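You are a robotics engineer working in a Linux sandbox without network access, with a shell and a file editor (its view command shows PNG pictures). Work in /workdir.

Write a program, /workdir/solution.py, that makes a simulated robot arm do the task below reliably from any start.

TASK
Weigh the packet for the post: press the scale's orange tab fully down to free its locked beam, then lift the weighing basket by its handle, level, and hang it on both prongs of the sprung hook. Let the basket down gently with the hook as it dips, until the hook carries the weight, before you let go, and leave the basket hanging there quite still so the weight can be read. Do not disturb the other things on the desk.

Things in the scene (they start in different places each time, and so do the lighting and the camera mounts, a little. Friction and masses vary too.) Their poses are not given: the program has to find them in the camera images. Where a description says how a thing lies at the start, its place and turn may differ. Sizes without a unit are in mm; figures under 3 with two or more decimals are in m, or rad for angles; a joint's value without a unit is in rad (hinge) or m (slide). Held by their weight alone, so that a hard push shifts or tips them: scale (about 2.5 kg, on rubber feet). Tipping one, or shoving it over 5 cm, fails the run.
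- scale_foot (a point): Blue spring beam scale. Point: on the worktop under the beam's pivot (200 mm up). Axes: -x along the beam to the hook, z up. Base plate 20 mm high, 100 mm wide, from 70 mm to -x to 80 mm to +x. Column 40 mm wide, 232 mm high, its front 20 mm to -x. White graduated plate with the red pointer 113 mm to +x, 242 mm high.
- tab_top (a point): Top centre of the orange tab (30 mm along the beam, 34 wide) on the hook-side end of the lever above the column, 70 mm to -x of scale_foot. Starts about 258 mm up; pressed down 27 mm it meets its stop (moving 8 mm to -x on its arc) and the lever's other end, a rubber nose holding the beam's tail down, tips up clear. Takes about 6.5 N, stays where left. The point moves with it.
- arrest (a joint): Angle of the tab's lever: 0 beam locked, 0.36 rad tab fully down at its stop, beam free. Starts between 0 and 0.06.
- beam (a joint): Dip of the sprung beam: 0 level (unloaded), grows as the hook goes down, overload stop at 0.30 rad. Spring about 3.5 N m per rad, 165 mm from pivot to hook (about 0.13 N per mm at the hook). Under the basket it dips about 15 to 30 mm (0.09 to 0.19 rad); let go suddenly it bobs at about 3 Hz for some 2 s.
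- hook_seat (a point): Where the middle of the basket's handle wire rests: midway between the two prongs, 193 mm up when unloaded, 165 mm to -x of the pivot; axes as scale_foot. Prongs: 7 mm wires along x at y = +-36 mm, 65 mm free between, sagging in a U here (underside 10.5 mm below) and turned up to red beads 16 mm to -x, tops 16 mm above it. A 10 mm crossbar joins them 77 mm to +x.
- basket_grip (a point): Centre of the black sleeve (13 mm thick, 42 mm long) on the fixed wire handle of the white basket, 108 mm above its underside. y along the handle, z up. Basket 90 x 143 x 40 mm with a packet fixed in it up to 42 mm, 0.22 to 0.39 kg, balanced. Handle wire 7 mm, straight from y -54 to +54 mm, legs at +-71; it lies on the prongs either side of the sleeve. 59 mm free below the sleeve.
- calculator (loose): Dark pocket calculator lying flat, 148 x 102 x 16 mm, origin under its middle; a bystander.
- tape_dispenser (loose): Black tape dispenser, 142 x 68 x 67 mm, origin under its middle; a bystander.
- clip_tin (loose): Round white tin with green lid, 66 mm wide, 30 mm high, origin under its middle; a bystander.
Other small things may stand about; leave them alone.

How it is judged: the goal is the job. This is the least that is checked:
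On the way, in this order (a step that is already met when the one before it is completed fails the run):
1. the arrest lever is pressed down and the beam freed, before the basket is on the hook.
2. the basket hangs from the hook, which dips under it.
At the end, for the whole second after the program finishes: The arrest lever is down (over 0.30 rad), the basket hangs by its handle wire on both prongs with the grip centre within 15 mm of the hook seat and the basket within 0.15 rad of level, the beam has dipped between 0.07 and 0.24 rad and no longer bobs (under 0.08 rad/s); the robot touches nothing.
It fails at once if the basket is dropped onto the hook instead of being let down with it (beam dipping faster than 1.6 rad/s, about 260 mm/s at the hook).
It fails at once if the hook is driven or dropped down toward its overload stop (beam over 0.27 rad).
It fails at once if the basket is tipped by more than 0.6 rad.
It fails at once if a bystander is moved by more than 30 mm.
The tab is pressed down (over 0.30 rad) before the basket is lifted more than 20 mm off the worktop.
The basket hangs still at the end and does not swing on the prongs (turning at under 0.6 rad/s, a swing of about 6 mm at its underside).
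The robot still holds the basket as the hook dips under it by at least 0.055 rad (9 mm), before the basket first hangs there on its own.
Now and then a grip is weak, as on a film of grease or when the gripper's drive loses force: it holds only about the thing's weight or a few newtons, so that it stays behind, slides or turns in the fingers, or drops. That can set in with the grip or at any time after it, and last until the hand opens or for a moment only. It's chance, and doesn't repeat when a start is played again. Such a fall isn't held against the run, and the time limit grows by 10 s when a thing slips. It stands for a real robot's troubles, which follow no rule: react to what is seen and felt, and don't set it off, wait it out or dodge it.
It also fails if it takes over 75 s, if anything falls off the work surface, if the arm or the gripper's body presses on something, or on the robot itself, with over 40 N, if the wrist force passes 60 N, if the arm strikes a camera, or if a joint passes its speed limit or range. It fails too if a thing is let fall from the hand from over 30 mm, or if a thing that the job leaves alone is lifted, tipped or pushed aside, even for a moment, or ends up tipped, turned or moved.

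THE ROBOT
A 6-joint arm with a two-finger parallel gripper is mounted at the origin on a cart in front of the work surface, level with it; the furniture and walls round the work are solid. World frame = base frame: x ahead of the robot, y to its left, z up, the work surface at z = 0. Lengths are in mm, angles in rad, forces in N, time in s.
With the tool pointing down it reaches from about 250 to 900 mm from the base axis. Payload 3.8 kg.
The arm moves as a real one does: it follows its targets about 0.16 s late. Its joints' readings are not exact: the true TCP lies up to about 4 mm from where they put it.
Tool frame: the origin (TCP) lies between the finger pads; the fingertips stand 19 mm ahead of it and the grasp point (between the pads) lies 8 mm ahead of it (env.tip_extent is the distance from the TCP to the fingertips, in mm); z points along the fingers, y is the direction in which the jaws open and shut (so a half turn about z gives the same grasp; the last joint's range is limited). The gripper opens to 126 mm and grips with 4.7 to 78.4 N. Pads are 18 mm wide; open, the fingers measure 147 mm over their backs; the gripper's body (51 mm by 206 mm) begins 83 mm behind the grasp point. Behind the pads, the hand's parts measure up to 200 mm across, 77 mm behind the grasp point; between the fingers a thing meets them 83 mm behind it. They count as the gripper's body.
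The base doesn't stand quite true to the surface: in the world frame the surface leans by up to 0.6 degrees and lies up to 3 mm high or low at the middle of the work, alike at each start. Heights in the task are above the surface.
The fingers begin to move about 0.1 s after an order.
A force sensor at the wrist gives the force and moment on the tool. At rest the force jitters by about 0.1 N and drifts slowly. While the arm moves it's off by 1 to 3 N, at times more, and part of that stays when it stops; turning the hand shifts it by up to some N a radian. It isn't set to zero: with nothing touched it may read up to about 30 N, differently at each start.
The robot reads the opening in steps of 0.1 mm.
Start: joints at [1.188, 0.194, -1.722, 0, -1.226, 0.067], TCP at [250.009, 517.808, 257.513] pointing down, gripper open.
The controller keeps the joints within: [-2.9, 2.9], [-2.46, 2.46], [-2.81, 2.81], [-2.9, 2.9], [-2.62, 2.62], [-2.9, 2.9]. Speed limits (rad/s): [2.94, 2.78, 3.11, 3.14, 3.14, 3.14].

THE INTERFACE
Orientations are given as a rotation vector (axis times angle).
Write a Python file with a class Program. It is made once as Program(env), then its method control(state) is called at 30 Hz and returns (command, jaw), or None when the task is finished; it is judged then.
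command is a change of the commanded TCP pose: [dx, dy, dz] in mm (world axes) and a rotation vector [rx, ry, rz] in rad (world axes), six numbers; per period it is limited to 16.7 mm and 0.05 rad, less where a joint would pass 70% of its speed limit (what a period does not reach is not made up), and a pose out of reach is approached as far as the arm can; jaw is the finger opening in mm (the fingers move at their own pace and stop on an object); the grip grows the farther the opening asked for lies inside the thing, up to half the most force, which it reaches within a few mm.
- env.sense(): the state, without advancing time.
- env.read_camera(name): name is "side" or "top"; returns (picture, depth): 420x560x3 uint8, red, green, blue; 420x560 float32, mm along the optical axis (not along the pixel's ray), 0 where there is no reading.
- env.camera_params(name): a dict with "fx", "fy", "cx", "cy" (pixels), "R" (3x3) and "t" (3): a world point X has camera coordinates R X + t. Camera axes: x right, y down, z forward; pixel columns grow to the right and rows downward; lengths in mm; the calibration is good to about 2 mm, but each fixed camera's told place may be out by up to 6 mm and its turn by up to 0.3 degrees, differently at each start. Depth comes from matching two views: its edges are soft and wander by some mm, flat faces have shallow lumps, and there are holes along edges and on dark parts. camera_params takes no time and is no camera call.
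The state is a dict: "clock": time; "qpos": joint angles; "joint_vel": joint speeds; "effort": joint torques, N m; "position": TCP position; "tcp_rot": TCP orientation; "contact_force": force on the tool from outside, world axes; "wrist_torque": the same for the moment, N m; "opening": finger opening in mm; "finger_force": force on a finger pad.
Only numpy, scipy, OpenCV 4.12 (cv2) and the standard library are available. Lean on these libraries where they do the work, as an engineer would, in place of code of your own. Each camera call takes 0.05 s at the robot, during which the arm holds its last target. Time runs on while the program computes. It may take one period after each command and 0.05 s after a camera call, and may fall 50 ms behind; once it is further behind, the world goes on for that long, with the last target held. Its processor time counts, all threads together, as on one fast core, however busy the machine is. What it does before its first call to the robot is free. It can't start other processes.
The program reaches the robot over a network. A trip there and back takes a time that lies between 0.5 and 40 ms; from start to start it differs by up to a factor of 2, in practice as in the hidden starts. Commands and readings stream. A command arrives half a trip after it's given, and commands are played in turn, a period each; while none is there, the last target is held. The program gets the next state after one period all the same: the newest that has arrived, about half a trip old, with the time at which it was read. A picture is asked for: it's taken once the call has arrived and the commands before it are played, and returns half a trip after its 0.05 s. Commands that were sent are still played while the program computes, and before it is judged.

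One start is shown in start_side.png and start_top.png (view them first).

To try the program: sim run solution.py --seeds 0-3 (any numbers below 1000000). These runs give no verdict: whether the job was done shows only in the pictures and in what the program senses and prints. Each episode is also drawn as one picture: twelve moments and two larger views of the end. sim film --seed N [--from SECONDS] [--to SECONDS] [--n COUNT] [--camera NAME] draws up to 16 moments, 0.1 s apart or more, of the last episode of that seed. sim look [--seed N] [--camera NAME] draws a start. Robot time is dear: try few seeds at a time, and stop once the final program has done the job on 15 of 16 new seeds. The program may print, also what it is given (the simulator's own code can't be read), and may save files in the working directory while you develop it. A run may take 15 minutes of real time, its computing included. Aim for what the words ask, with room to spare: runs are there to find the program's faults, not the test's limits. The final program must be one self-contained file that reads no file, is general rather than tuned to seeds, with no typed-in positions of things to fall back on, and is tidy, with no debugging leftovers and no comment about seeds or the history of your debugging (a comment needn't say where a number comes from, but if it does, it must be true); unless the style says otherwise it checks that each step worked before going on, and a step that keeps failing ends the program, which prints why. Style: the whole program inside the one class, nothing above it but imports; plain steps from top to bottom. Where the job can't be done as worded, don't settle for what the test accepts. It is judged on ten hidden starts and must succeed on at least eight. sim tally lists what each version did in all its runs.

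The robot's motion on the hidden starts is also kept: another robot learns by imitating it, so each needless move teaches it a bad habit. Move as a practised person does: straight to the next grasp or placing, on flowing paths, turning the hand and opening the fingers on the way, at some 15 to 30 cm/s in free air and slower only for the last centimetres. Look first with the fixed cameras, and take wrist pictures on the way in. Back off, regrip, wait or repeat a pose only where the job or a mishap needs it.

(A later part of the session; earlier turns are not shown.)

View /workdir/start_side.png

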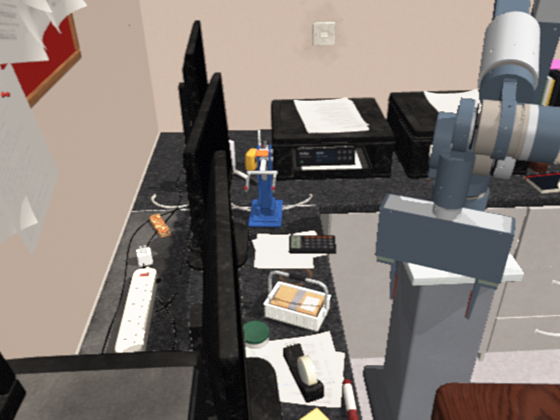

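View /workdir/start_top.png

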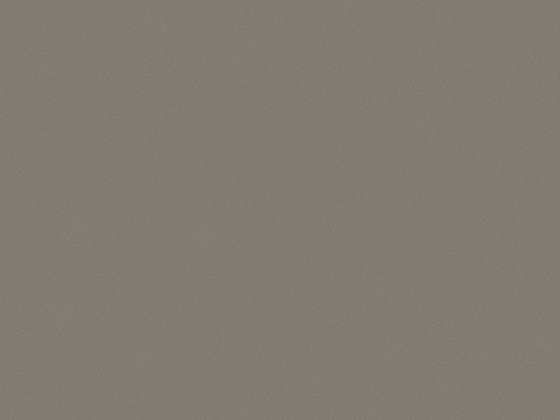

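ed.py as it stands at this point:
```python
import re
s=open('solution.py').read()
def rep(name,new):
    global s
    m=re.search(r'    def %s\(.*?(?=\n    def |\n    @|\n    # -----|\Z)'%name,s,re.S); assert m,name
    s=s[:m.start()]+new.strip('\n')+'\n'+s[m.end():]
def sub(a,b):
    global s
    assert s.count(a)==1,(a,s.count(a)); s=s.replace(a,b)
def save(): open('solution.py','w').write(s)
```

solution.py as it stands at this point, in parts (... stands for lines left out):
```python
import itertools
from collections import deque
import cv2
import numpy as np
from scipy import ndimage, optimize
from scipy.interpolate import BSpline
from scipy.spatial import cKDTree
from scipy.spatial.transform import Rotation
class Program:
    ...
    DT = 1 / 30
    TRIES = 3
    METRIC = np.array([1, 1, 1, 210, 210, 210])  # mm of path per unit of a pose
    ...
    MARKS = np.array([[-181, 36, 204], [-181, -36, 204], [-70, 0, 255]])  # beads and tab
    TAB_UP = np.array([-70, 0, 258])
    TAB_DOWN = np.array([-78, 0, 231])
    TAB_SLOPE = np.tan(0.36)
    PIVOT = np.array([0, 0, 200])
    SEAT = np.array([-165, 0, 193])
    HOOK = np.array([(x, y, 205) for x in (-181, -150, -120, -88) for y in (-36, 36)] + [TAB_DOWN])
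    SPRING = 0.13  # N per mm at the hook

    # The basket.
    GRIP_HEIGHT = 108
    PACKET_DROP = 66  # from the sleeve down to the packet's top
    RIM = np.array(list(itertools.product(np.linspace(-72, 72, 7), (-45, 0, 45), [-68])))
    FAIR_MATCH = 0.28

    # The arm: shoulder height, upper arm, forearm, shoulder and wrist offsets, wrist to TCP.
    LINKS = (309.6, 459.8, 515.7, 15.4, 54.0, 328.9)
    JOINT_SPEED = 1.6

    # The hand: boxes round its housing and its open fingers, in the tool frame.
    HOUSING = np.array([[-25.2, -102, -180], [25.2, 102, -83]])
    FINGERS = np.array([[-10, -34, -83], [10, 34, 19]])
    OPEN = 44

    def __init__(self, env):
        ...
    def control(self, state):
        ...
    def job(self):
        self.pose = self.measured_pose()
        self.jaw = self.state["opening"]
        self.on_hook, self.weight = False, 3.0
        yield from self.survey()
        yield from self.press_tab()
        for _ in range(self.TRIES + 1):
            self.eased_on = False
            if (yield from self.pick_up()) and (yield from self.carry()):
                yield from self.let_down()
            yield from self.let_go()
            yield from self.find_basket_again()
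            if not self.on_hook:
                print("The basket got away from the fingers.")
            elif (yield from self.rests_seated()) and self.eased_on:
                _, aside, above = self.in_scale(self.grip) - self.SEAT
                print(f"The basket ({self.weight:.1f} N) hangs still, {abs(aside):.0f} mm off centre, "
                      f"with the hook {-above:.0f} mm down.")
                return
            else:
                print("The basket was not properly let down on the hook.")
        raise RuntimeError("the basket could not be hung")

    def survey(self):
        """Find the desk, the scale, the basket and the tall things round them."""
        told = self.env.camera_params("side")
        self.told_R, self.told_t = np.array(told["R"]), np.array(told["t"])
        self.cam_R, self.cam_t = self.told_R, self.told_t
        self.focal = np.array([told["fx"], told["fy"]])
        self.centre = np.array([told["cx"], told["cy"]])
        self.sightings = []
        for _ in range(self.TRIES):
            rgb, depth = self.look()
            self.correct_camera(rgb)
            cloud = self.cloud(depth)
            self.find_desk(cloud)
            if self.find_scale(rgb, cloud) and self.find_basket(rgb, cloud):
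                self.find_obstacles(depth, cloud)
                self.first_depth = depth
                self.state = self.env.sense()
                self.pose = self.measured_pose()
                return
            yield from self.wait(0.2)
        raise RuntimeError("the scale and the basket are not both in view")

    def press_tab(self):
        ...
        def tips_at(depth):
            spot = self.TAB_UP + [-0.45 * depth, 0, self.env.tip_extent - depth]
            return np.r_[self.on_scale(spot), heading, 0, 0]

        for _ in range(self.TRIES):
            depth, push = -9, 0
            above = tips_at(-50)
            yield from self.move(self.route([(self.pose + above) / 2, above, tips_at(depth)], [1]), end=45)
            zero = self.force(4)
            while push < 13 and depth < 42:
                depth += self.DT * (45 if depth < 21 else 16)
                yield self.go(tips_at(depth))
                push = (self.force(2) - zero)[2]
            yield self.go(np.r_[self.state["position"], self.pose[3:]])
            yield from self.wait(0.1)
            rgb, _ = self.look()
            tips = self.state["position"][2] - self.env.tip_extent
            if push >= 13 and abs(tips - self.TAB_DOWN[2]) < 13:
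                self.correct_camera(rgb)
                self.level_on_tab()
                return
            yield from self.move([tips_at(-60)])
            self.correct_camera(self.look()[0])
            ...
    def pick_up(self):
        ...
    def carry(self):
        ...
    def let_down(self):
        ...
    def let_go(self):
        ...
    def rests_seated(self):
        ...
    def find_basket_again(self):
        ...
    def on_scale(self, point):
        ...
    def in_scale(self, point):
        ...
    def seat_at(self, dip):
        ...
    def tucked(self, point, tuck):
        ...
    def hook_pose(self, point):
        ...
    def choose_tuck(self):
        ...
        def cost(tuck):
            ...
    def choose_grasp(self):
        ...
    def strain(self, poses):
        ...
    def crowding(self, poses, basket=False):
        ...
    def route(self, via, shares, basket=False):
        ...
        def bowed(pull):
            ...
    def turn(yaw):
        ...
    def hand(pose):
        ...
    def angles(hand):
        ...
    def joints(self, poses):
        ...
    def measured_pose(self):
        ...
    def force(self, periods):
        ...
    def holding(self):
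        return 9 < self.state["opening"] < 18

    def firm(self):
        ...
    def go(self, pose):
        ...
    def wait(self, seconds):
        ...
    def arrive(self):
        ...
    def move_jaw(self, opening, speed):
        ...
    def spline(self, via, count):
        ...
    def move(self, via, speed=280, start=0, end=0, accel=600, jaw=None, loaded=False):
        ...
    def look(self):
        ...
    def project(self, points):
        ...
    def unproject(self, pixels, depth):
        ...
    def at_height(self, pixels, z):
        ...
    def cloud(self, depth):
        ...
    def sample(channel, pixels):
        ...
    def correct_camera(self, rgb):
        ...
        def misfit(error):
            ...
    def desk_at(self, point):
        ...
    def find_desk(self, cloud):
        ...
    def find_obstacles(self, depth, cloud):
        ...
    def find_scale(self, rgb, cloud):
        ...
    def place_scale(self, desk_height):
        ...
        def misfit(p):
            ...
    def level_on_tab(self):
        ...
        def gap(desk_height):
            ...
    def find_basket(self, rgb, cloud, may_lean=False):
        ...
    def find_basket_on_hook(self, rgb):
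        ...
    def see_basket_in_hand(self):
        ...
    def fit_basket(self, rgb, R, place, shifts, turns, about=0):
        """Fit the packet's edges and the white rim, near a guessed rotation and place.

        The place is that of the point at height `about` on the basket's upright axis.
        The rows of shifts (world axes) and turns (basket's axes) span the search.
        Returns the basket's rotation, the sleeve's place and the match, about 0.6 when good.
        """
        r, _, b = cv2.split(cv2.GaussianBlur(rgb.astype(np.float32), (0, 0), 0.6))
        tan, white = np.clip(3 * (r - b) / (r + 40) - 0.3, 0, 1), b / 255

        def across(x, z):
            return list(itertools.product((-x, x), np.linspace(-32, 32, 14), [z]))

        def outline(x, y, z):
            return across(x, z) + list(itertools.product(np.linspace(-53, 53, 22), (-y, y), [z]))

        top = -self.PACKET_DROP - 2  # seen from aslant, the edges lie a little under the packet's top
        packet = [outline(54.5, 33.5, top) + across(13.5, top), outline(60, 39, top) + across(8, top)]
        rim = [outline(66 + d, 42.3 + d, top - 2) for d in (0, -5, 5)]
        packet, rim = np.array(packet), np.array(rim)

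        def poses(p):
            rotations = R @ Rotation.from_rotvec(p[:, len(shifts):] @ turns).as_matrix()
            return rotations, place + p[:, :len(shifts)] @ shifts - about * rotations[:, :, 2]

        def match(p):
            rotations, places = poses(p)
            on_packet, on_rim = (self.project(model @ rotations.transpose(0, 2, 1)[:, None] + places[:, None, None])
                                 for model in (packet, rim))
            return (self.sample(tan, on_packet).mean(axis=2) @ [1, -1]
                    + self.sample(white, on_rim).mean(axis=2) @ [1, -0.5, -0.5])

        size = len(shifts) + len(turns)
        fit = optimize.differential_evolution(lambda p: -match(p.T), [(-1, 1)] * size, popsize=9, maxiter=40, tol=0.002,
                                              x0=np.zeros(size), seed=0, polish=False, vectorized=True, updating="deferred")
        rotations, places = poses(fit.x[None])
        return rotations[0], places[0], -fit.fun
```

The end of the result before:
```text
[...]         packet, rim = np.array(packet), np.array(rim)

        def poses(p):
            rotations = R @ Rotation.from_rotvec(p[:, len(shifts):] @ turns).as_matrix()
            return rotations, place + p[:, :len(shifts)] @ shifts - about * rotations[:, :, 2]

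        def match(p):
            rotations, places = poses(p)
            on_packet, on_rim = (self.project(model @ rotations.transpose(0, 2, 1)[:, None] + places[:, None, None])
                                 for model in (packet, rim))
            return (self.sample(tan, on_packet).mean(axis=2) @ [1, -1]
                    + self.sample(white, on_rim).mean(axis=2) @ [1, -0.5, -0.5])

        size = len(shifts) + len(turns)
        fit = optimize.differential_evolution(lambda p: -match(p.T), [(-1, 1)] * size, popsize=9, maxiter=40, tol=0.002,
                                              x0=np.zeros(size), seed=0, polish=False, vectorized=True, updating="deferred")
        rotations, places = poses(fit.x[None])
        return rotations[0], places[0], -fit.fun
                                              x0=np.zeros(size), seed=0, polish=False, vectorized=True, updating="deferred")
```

```bash
cd /workdir; python3 -c "import scipy;print(scipy.__version__)"; cat > e8.py <<'E'
from ed import *
sub('return 9 < self.state["opening"] < 18','return 4.5 < self.state["opening"] < 18')
sub('''            yield from self.move([tips_at(-60)])
''','''            print("The fingertips missed the tab's stop.")
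            yield from self.move([tips_at(-60)])
            yield from self.wait(0.3)
''')
sub('''                self.pose = self.measured_pose()
                return''','''                self.pose = self.measured_pose()  # the arm has settled by now
                return''')
sub('''        fit = optimize.differential_evolution(lambda p: -match(p.T), [(-1, 1)] * size, popsize=9, maxiter=40, tol=0.002,
                                              x0=np.zeros(size), seed=0, polish=False, vectorized=True, updating="deferred")
''','''        fit = optimize.differential_evolution(
            lambda p: -match(p.T), [(-1, 1)] * size, x0=np.zeros(size), popsize=9, maxiter=40, tol=0.002,
            seed=0, polish=False, vectorized=True, updating="deferred")
''')
sub("FAIR_MATCH = 0.28","FAIR_MATCH = 0.28  # least score of fit_basket that counts as seeing it")
sub("JOINT_SPEED = 1.6","JOINT_SPEED = 1.6  # rad/s, at most, on planned paths")
save()
E
python3 e8.py; sed -n 312,436p solution.py; timeout 3000 sim run solution.py --seeds 100-107 | grep -v printed
```

```text
1.16.1
            place, basket = self.tucked(self.SEAT, tuck)
            room, _ = self.obstacles.query((basket.apply(self.RIM) + place)[:, :2])
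            return abs(tuck) + max(0, 20 - room.min())

        self.tuck = min(np.linspace(-1, 1, 21), key=cost)

    def choose_grasp(self):
        """The grasp with the least turn and lean that leaves room, at the basket and at the hook.

        The hand always leans a little, to keep its housing off the tab when the hook dips.
        """
        options = np.array(list(itertools.product((0, np.pi), np.arange(0.22, 0.75, 0.1), np.arange(-3, 4) * 0.12)))
        places = np.tile(self.grip, (len(options), 1))
        hands = Rotation.from_matrix(self.basket_R) * self.hand(np.c_[places, options])
        grasps = np.c_[places, self.angles(hands)]
        bearing = np.arctan2(self.grip[1], self.grip[0])
        grasps[:, 3] = bearing + (grasps[:, 3] - bearing + np.pi) % (2 * np.pi) - np.pi
        holds = self.hand(np.c_[places, options * [0, 1, 1]])
        place, basket = self.tucked(self.SEAT, self.tuck)
        hangs = np.c_[np.tile(place, (len(holds), 1)), self.angles(basket * holds)]

        hook = (self.on_scale(self.HOOK) - self.grip) @ hands.as_matrix()
        hook_room = np.minimum(*(np.linalg.norm(hook - np.clip(hook, *box), axis=2).min(axis=1)
                                 for box in (self.HOUSING, self.FINGERS)))
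        cost = (abs(grasps[:, 3] - hangs[:, 3]) + 0.5 * abs(grasps[:, 3] - self.pose[3])
                + 4 * abs(options[:, 1:]).sum(axis=1) + np.maximum(20 - hook_room, 0)
                + sum(self.crowding(p) + self.strain(p) for p in (grasps, hangs)))
        best = cost.argmin()
        self.hold, self.sleeve = holds[best], np.zeros(3)
        return grasps[best]

    def strain(self, poses):
        """A cost that is zero while the wrist stays well bent and within its range."""
        twist, bend, spin = abs(self.joints(poses)[:, 3:].T)
        return 40 * (np.maximum(0.4 - bend, 0) + np.maximum(twist - 1.4, 0) + np.maximum(spin - 2.4, 0))

    def crowding(self, poses, basket=False):
        """A cost per pose that is zero while the hand, the wrist and a carried basket keep off tall things."""
        (x, y, top), (_, _, bottom) = self.HOUSING
        points = np.array(list(itertools.product((x, 0, -x), np.linspace(y, -y, 7), (top, bottom + 8)))
                          + [(0, 0, -self.LINKS[-1])])
        margins = np.r_[np.full(len(points) - 1, 40), 85]
        world = points @ self.hand(poses).as_matrix().transpose(0, 2, 1)
        if basket:
            world = np.hstack([world, [self.RIM @ self.turn(pose[3]).T for pose in poses]])
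            margins = np.r_[margins, np.full(len(self.RIM), 30)]
        room, _ = self.obstacles.query(world[..., :2] + poses[:, None, :2], distance_upper_bound=margins.max())
        return (np.maximum(margins - room, 0).max(axis=1) / 10) ** 3

    def route(self, via, shares, basket=False):
        """Draw the first control points toward the base, each by its share, as far as tall things ask for."""
        def bowed(pull):
            points = np.array(via)
            for point, share in zip(points, shares):
                point[:2] *= 1 - share * pull / np.linalg.norm(point[:2])
            return points

        pull = min((0, 20, 40, 60), key=lambda p: p / 20 + self.crowding(self.spline(bowed(p), 20), basket).sum())
        return bowed(pull)

    # ------------------------------------------------------------------ moving and feeling

    @staticmethod
    def turn(yaw):
        c, s = np.cos(yaw), np.sin(yaw)
        return np.array([[c, -s, 0], [s, c, 0], [0, 0, 1]])

    @staticmethod
    def hand(pose):
        return Rotation.from_euler("ZXY", pose[..., 3:] * [1, -1, 1]) * Rotation.from_rotvec([np.pi, 0, 0])

    @staticmethod
    def angles(hand):
        return (hand * Rotation.from_rotvec([np.pi, 0, 0])).as_euler("ZXY") * [1, -1, 1]

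    def joints(self, poses):
        """The arm's joint angles for hand poses, by iterating over the wrist's sideways offset."""
        shoulder, upper, fore, aside, offset, tool = self.LINKS
        x, _, z = self.hand(poses).as_matrix().transpose(2, 0, 1)
        wrist = centre = poses[:, :3] - tool * z - [0, 0, shoulder]
        for _ in range(6):
            reach = np.hypot(centre[:, 0], centre[:, 1])
            span = np.hypot(reach, centre[:, 2])
            base = np.arctan2(centre[:, 1], centre[:, 0]) - np.arcsin(aside / reach)
            elbow = np.arccos(np.clip((span ** 2 - upper ** 2 - fore ** 2) / (2 * upper * fore), -1, 1))
            arm = np.arctan2(reach, centre[:, 2]) - np.arctan2(fore * np.sin(elbow), upper + fore * np.cos(elbow))
            forearm = Rotation.from_euler("ZY", np.c_[base, arm + elbow])
            bend_axis = np.cross(forearm.apply([0, 0, 1]), z)
            bend_axis /= np.linalg.norm(bend_axis, axis=1, keepdims=True)
            centre = wrist + offset * bend_axis
        seen = forearm.inv().apply(z)
        spin = np.arctan2(np.sum(x * bend_axis, axis=1), np.sum(x * np.cross(bend_axis, z), axis=1))
        return np.c_[base, arm, -elbow, np.arctan2(seen[:, 1], seen[:, 0]), -np.arccos(seen[:, 2]),
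                     spin % (2 * np.pi) - np.pi]

    def measured_pose(self):
        return np.r_[self.state["position"], self.angles(Rotation.from_rotvec(self.state["tcp_rot"]))]

    def force(self, periods):
        return np.mean(list(self.forces)[-periods:], axis=0)

    def holding(self):
        return 4.5 < self.state["opening"] < 18

    def firm(self):
        return self.holding() and self.state["finger_force"] > 20

    def go(self, pose):
        """The command that takes the target to a pose one period away."""
        command = np.r_[pose[:3] - self.pose[:3], (self.hand(pose) * self.hand(self.pose).inv()).as_rotvec()]
        self.pose = pose
        return command, self.jaw

    def wait(self, seconds):
        for _ in range(round(seconds / self.DT)):
            yield self.go(self.pose)

    def arrive(self):
        """Wait for the arm to reach its target, making up any motion the controller left out."""
        target = self.pose
        for _ in range(self.TRIES):
            for _ in range(15):
                yield self.go(target)
                if np.linalg.norm(self.state["position"] - target[:3]) < 3.5:
                    return
seed 100: ran (16.66 s, 0.34 s of it while the program computed)
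  peaks (forces smoothed over 0.04 s; joint_speed as a share of its limit): {'wrist_N': 21.18, 'joint_speed': 0.38}
    The basket (3.8 N) hangs still, 1 mm off centre, with the hook 27 mm down.
seed 101: ran (15.89 s, 0.49 s of it while the program computed)
  peaks (forces smoothed over 0.04 s; joint_speed as a share of its limit): {'wrist_N': 21.6, 'joint_speed': 0.43}
    The basket (2.8 N) hangs still, 0 mm off centre, with the hook 19 mm down.
seed 102: ran (16.64 s, 0.42 s of it while the program computed)
  peaks (forces smoothed over 0.04 s; joint_speed as a share of its limit): {'wrist_N': 20.32, 'joint_speed': 0.5}
    The basket (2.5 N) hangs still, 1 mm off centre, with the hook 19 mm down.
seed 103: ran (15.96 s, 0.46 s of it while the program computed)
  peaks (forces smoothed over 0.04 s; joint_speed as a share of its limit): {'wrist_N': 22.7, 'joint_speed': 0.33}
    The basket (2.3 N) hangs still, 0 mm off centre, with the hook 18 mm down.
seed 104: ran (16.17 s, 0.36 s of it while the program computed)
  peaks (forces smoothed over 0.04 s; joint_speed as a share of its limit): {'wrist_N': 20.95, 'joint_speed': 0.41}
    The basket (2.8 N) hangs still, 0 mm off centre, with the hook 21 mm down.
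seed 105: ran (18.26 s, 0.35 s of it while the program computed)
  peaks (forces smoothed over 0.04 s; joint_speed as a share of its limit): {'wrist_N': 22.75, 'joint_speed': 0.25}
    The basket (3.8 N) hangs still, 0 mm off centre, with the hook 27 mm down.
seed 106: ran (17.4 s, 0.4 s of it while the program computed)
  peaks (forces smoothed over 0.04 s; joint_speed as a share of its limit): {'wrist_N': 22.79, 'joint_speed': 0.46}
    The basket (2.6 N) hangs still, 0 mm off centre, with the hook 20 mm down.
seed 107: ran (16.84 s, 0.33 s of it while the program computed)
  peaks (forces smoothed over 0.04 s; joint_speed as a share of its limit): {'wrist_N': 21.64, 'joint_speed': 0.27}
    The basket (3.8 N) hangs still, 1 mm off centre, with the hook 26 mm down.
seed 100 drawn, picture: /workdir/pics/film_53_100.png
seed 101 drawn, picture: /workdir/pics/film_53_101.png
seed 102 drawn, picture: /workdir/pics/film_53_102.png
seed 103 drawn, picture: /workdir/pics/film_53_103.png
seed 104 drawn, picture: /workdir/pics/film_53_104.png
seed 105 drawn, picture: /workdir/pics/film_53_105.png
seed 106 drawn, picture: /workdir/pics/film_53_106.png
seed 107 drawn, picture: /workdir/pics/film_53_107.png
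8 run
```

```bash
cd /workdir; timeout 3000 sim run solution.py --seeds 108-115 | grep -v -e printed -e drawn; python3 - <<'E'
import cv2,glob,numpy as np
T=[];U=[]
for s in range(100,116):
    I=cv2.imread(glob.glob('pics/film_*_%d.png'%s)[-1]);E=I[675:,600:]
    t=cv2.resize(E[120:260,225:365],None,fx=3.1,fy=3.1,interpolation=cv2.INTER_CUBIC);t=cv2.convertScaleAbs(t,alpha=1.5);cv2.putText(t,str(s),(4,20),0,.7,(0,255,255),2);T.append(t)
    a=cv2.resize(I[:225,:300],(600,450),interpolation=cv2.INTER_CUBIC);u=np.hstack([a[215:450,240:400],E[215:450,240:400]]);U.append(cv2.convertScaleAbs(u,alpha=1.4))
cv2.imwrite('a.png',np.vstack([np.hstack(T[i:i+4]) for i in range(0,16,4)]))
cv2.imwrite('b.png',np.vstack([np.hstack(U[i:i+4]) for i in range(0,16,4)]))
E
sim tally
```

View /workdir/a.png

View /workdir/b.png

```text
seed 108: ran (16.53 s, 0.51 s of it while the program computed)
  peaks (forces smoothed over 0.04 s; joint_speed as a share of its limit): {'wrist_N': 19.48, 'joint_speed': 0.26}
    The basket (3.1 N) hangs still, 0 mm off centre, with the hook 24 mm down.
seed 109: ran (17.17 s, 0.53 s of it while the program computed)
  peaks (forces smoothed over 0.04 s; joint_speed as a share of its limit): {'wrist_N': 20.98, 'joint_speed': 0.38}
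    The basket (2.4 N) hangs still, 1 mm off centre, with the hook 19 mm down.
seed 110: ran (17.87 s, 0.35 s of it while the program computed)
  peaks (forces smoothed over 0.04 s; joint_speed as a share of its limit): {'wrist_N': 22.78, 'joint_speed': 0.47}
    The basket (3.7 N) hangs still, 1 mm off centre, with the hook 24 mm down.
seed 111: ran (16.49 s, 0.47 s of it while the program computed)
  peaks (forces smoothed over 0.04 s; joint_speed as a share of its limit): {'wrist_N': 21.39, 'joint_speed': 0.44}
    The basket (2.5 N) hangs still, 0 mm off centre, with the hook 19 mm down.
seed 112: ran (17.8 s, 0.85 s of it while the program computed)
  peaks (forces smoothed over 0.04 s; joint_speed as a share of its limit): {'wrist_N': 20.54, 'joint_speed': 0.34}
    The basket (2.9 N) hangs still, 1 mm off centre, with the hook 21 mm down.
seed 113: ran (17.87 s, 0.77 s of it while the program computed)
  peaks (forces smoothed over 0.04 s; joint_speed as a share of its limit): {'wrist_N': 19.4, 'joint_speed': 0.4}
    The basket (3.2 N) hangs still, 0 mm off centre, with the hook 19 mm down.
seed 114: ran (17.03 s, 0.6 s of it while the program computed)
  peaks (forces smoothed over 0.04 s; joint_speed as a share of its limit): {'wrist_N': 20.91, 'joint_speed': 0.25}
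    The basket (3.4 N) hangs still, 0 mm off centre, with the hook 26 mm down.
seed 115: ran (16.87 s, 0.47 s of it while the program computed)
  peaks (forces smoothed over 0.04 s; joint_speed as a share of its limit): {'wrist_N': 23.28, 'joint_speed': 0.45}
    The basket (2.9 N) hangs still, 1 mm off centre, with the hook 21 mm down.
8 run
version 1, dump.py: 3 runs, on seeds 0-2; peak wrist force 0 N, highest fall 0 mm, largest shift of a thing to be left alone 0 mm
version 2, dump.py: 13 runs, on seeds 3-15; peak wrist force 0 N, highest fall 0 mm, largest shift of a thing to be left alone 0 mm
version 3, cal.py: 1 runs, on seeds 0; peak wrist force 1 N, highest fall 0 mm, largest shift of a thing to be left alone 0 mm
version 4, dev.py: 1 runs, on seeds 0; peak wrist force 31 N, highest fall 0 mm, largest shift of a thing to be left alone 0 mm
version 5, dev.py: 4 runs, on seeds 1-4; peak wrist force 22 N, highest fall 1 mm, largest shift of a thing to be left alone 0 mm
version 6, dev.py: 4 runs, on seeds 1,4-6; peak wrist force 29 N, highest fall 0 mm, largest shift of a thing to be left alone 0 mm
version 7, dev.py: 4 runs, on seeds 0,3,5-6; peak wrist force 24 N, highest fall 92 mm, largest shift of a thing to be left alone 7 mm
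version 8, dev.py: 8 runs, on seeds 20-27; peak wrist force 24 N, highest fall 0 mm, largest shift of a thing to be left alone 0 mm
version 9, dev.py: 4 runs, on seeds 4,20,22-23; peak wrist force 60 N, highest fall 0 mm, largest shift of a thing to be left alone 0 mm
version 10, dev.py: 1 runs, on seeds 4; peak wrist force 60 N, highest fall 0 mm, largest shift of a thing to be left alone 0 mm
version 11, dev.py: 2 runs, on seeds 1,4; peak wrist force 22 N, highest fall 0 mm, largest shift of a thing to be left alone 0 mm
version 12, solution.py as it stands: 16 runs, on seeds 100-115; peak wrist force 23 N, highest fall 0 mm, largest shift of a thing to be left alone 0 mm
```

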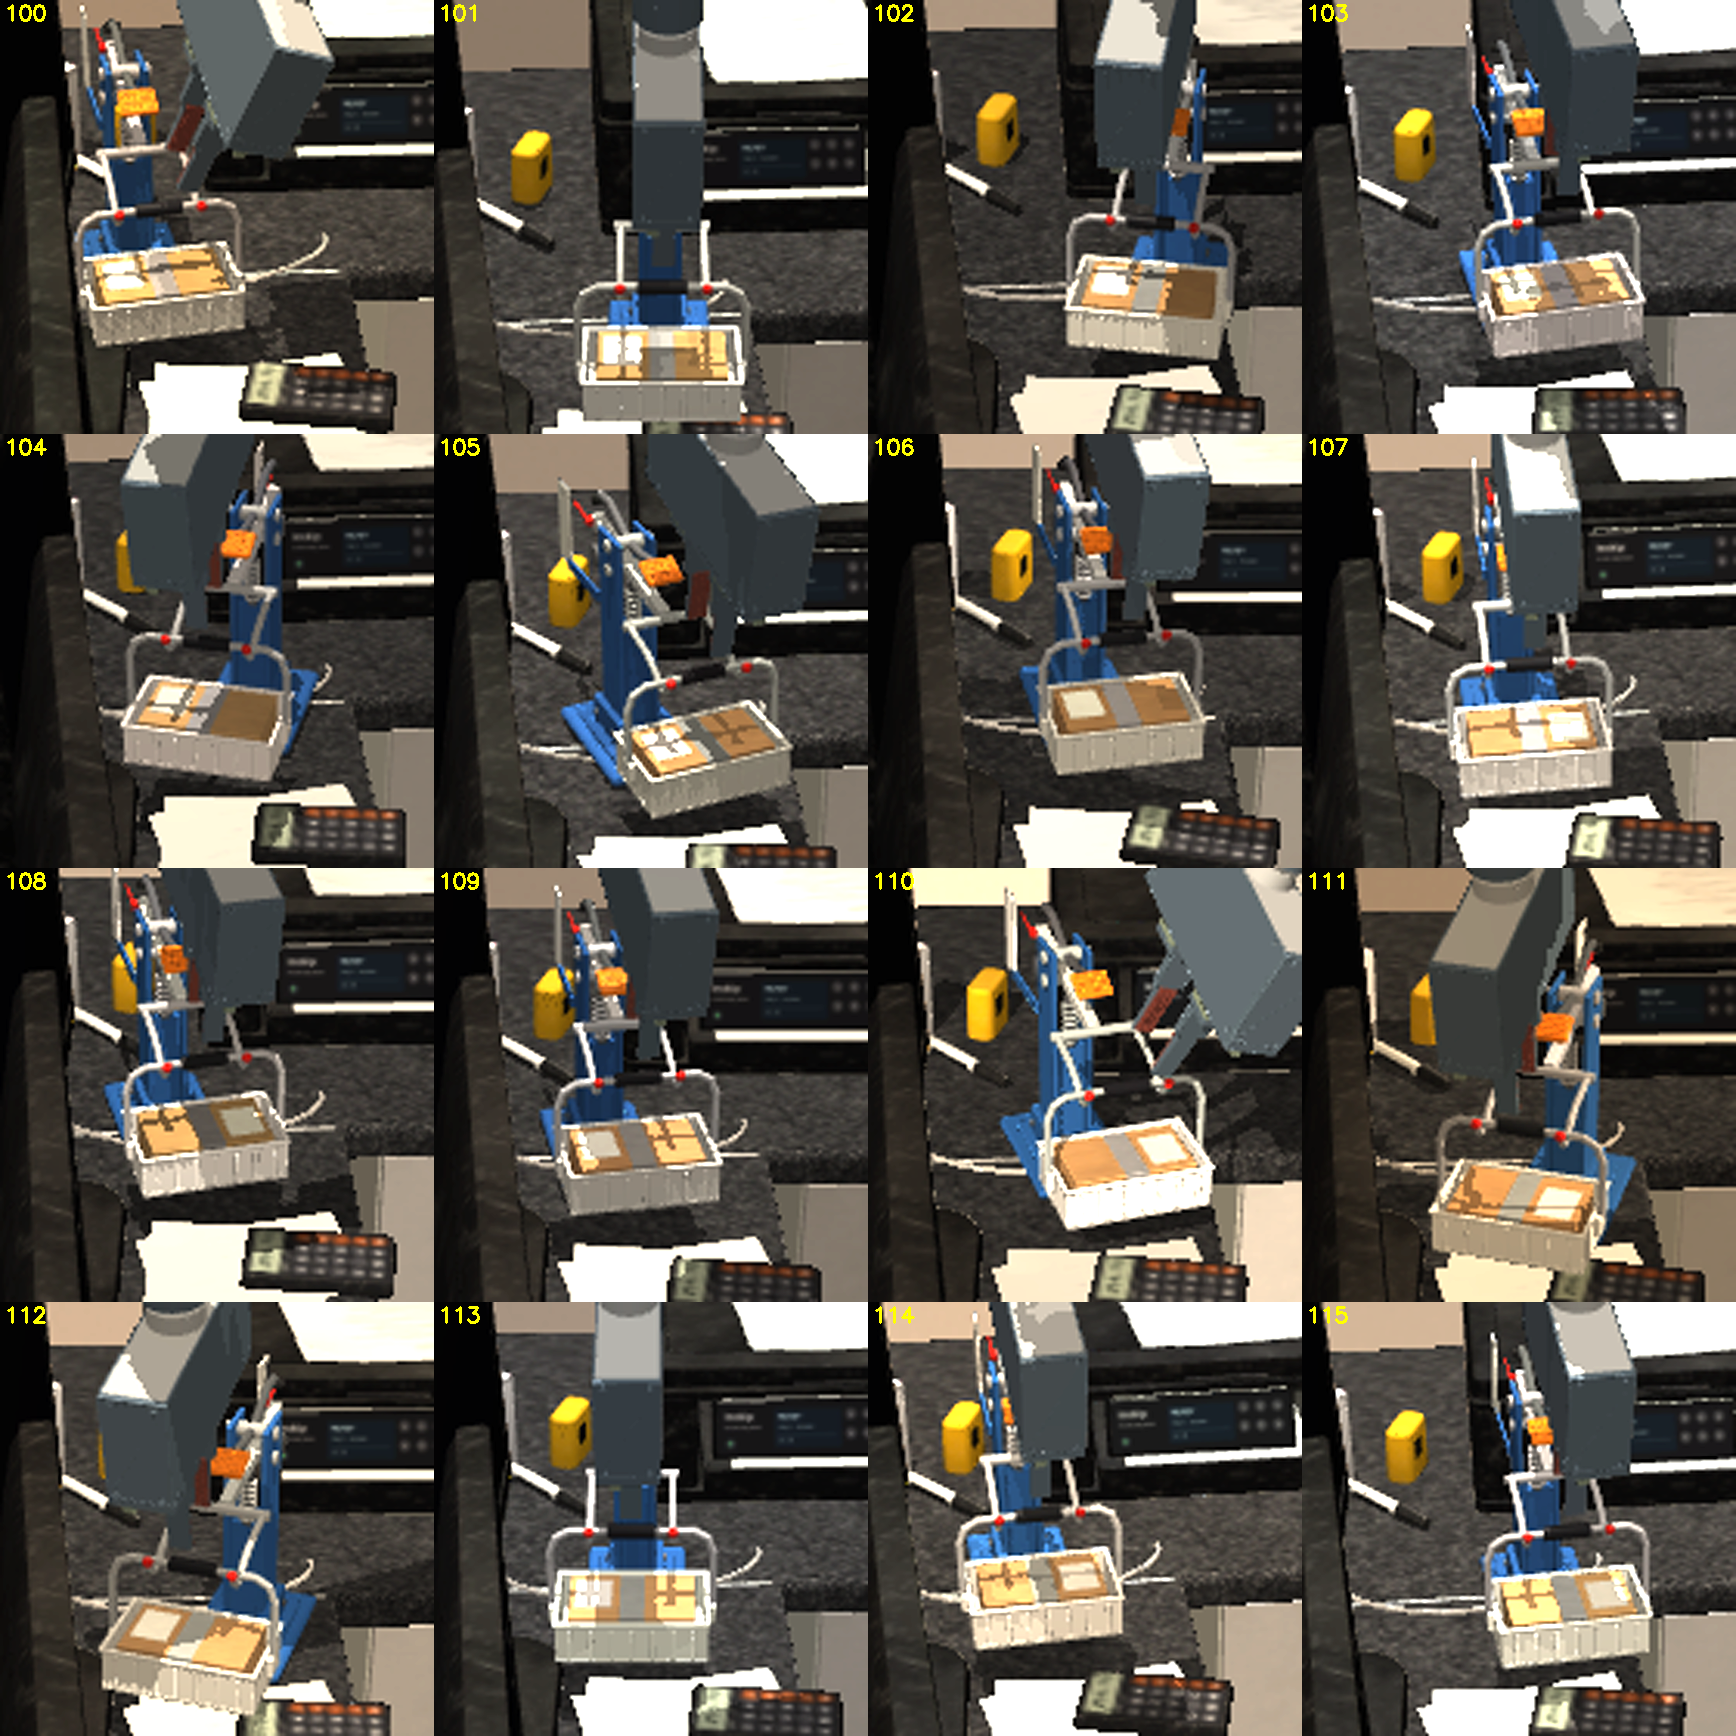

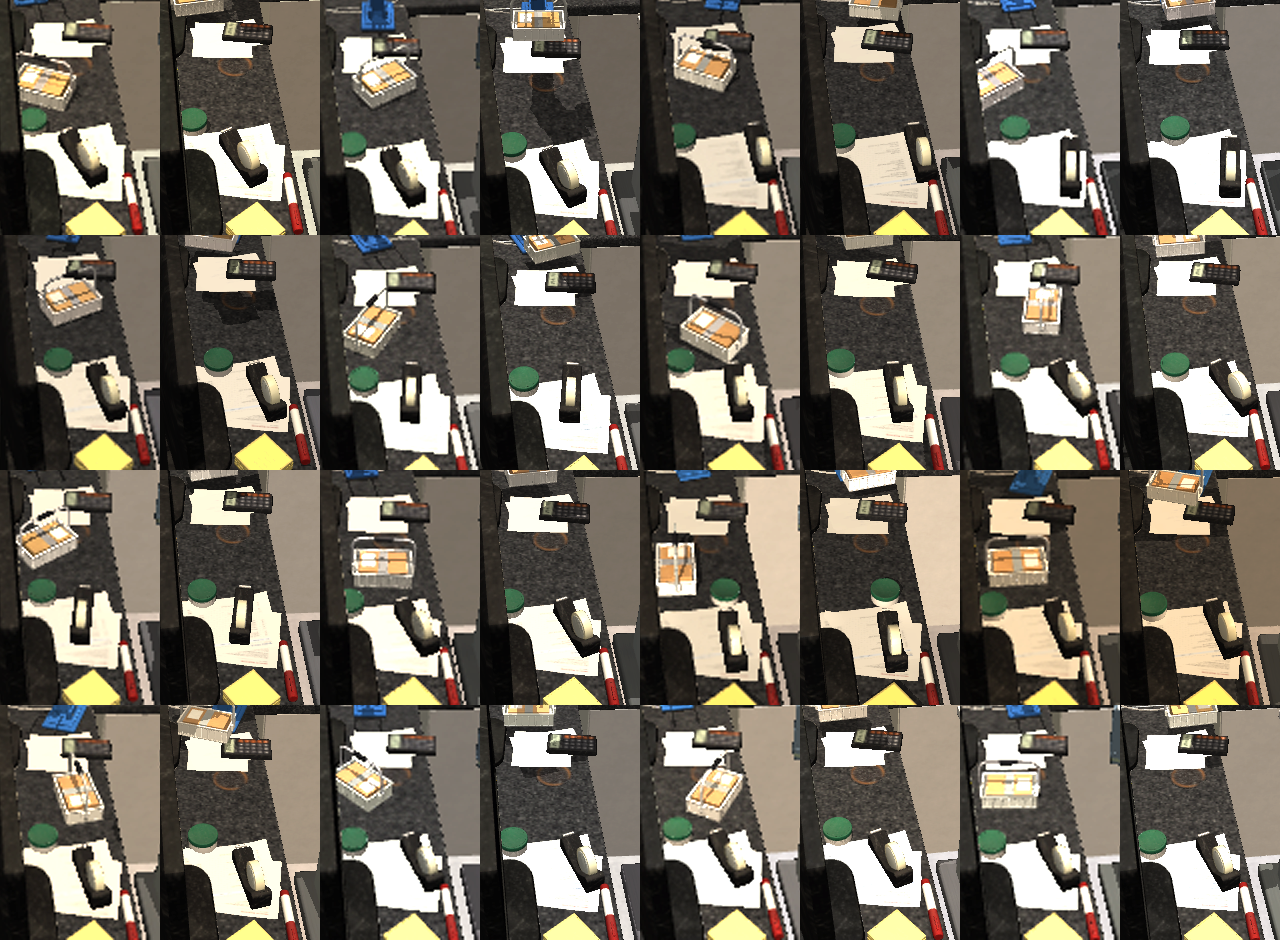

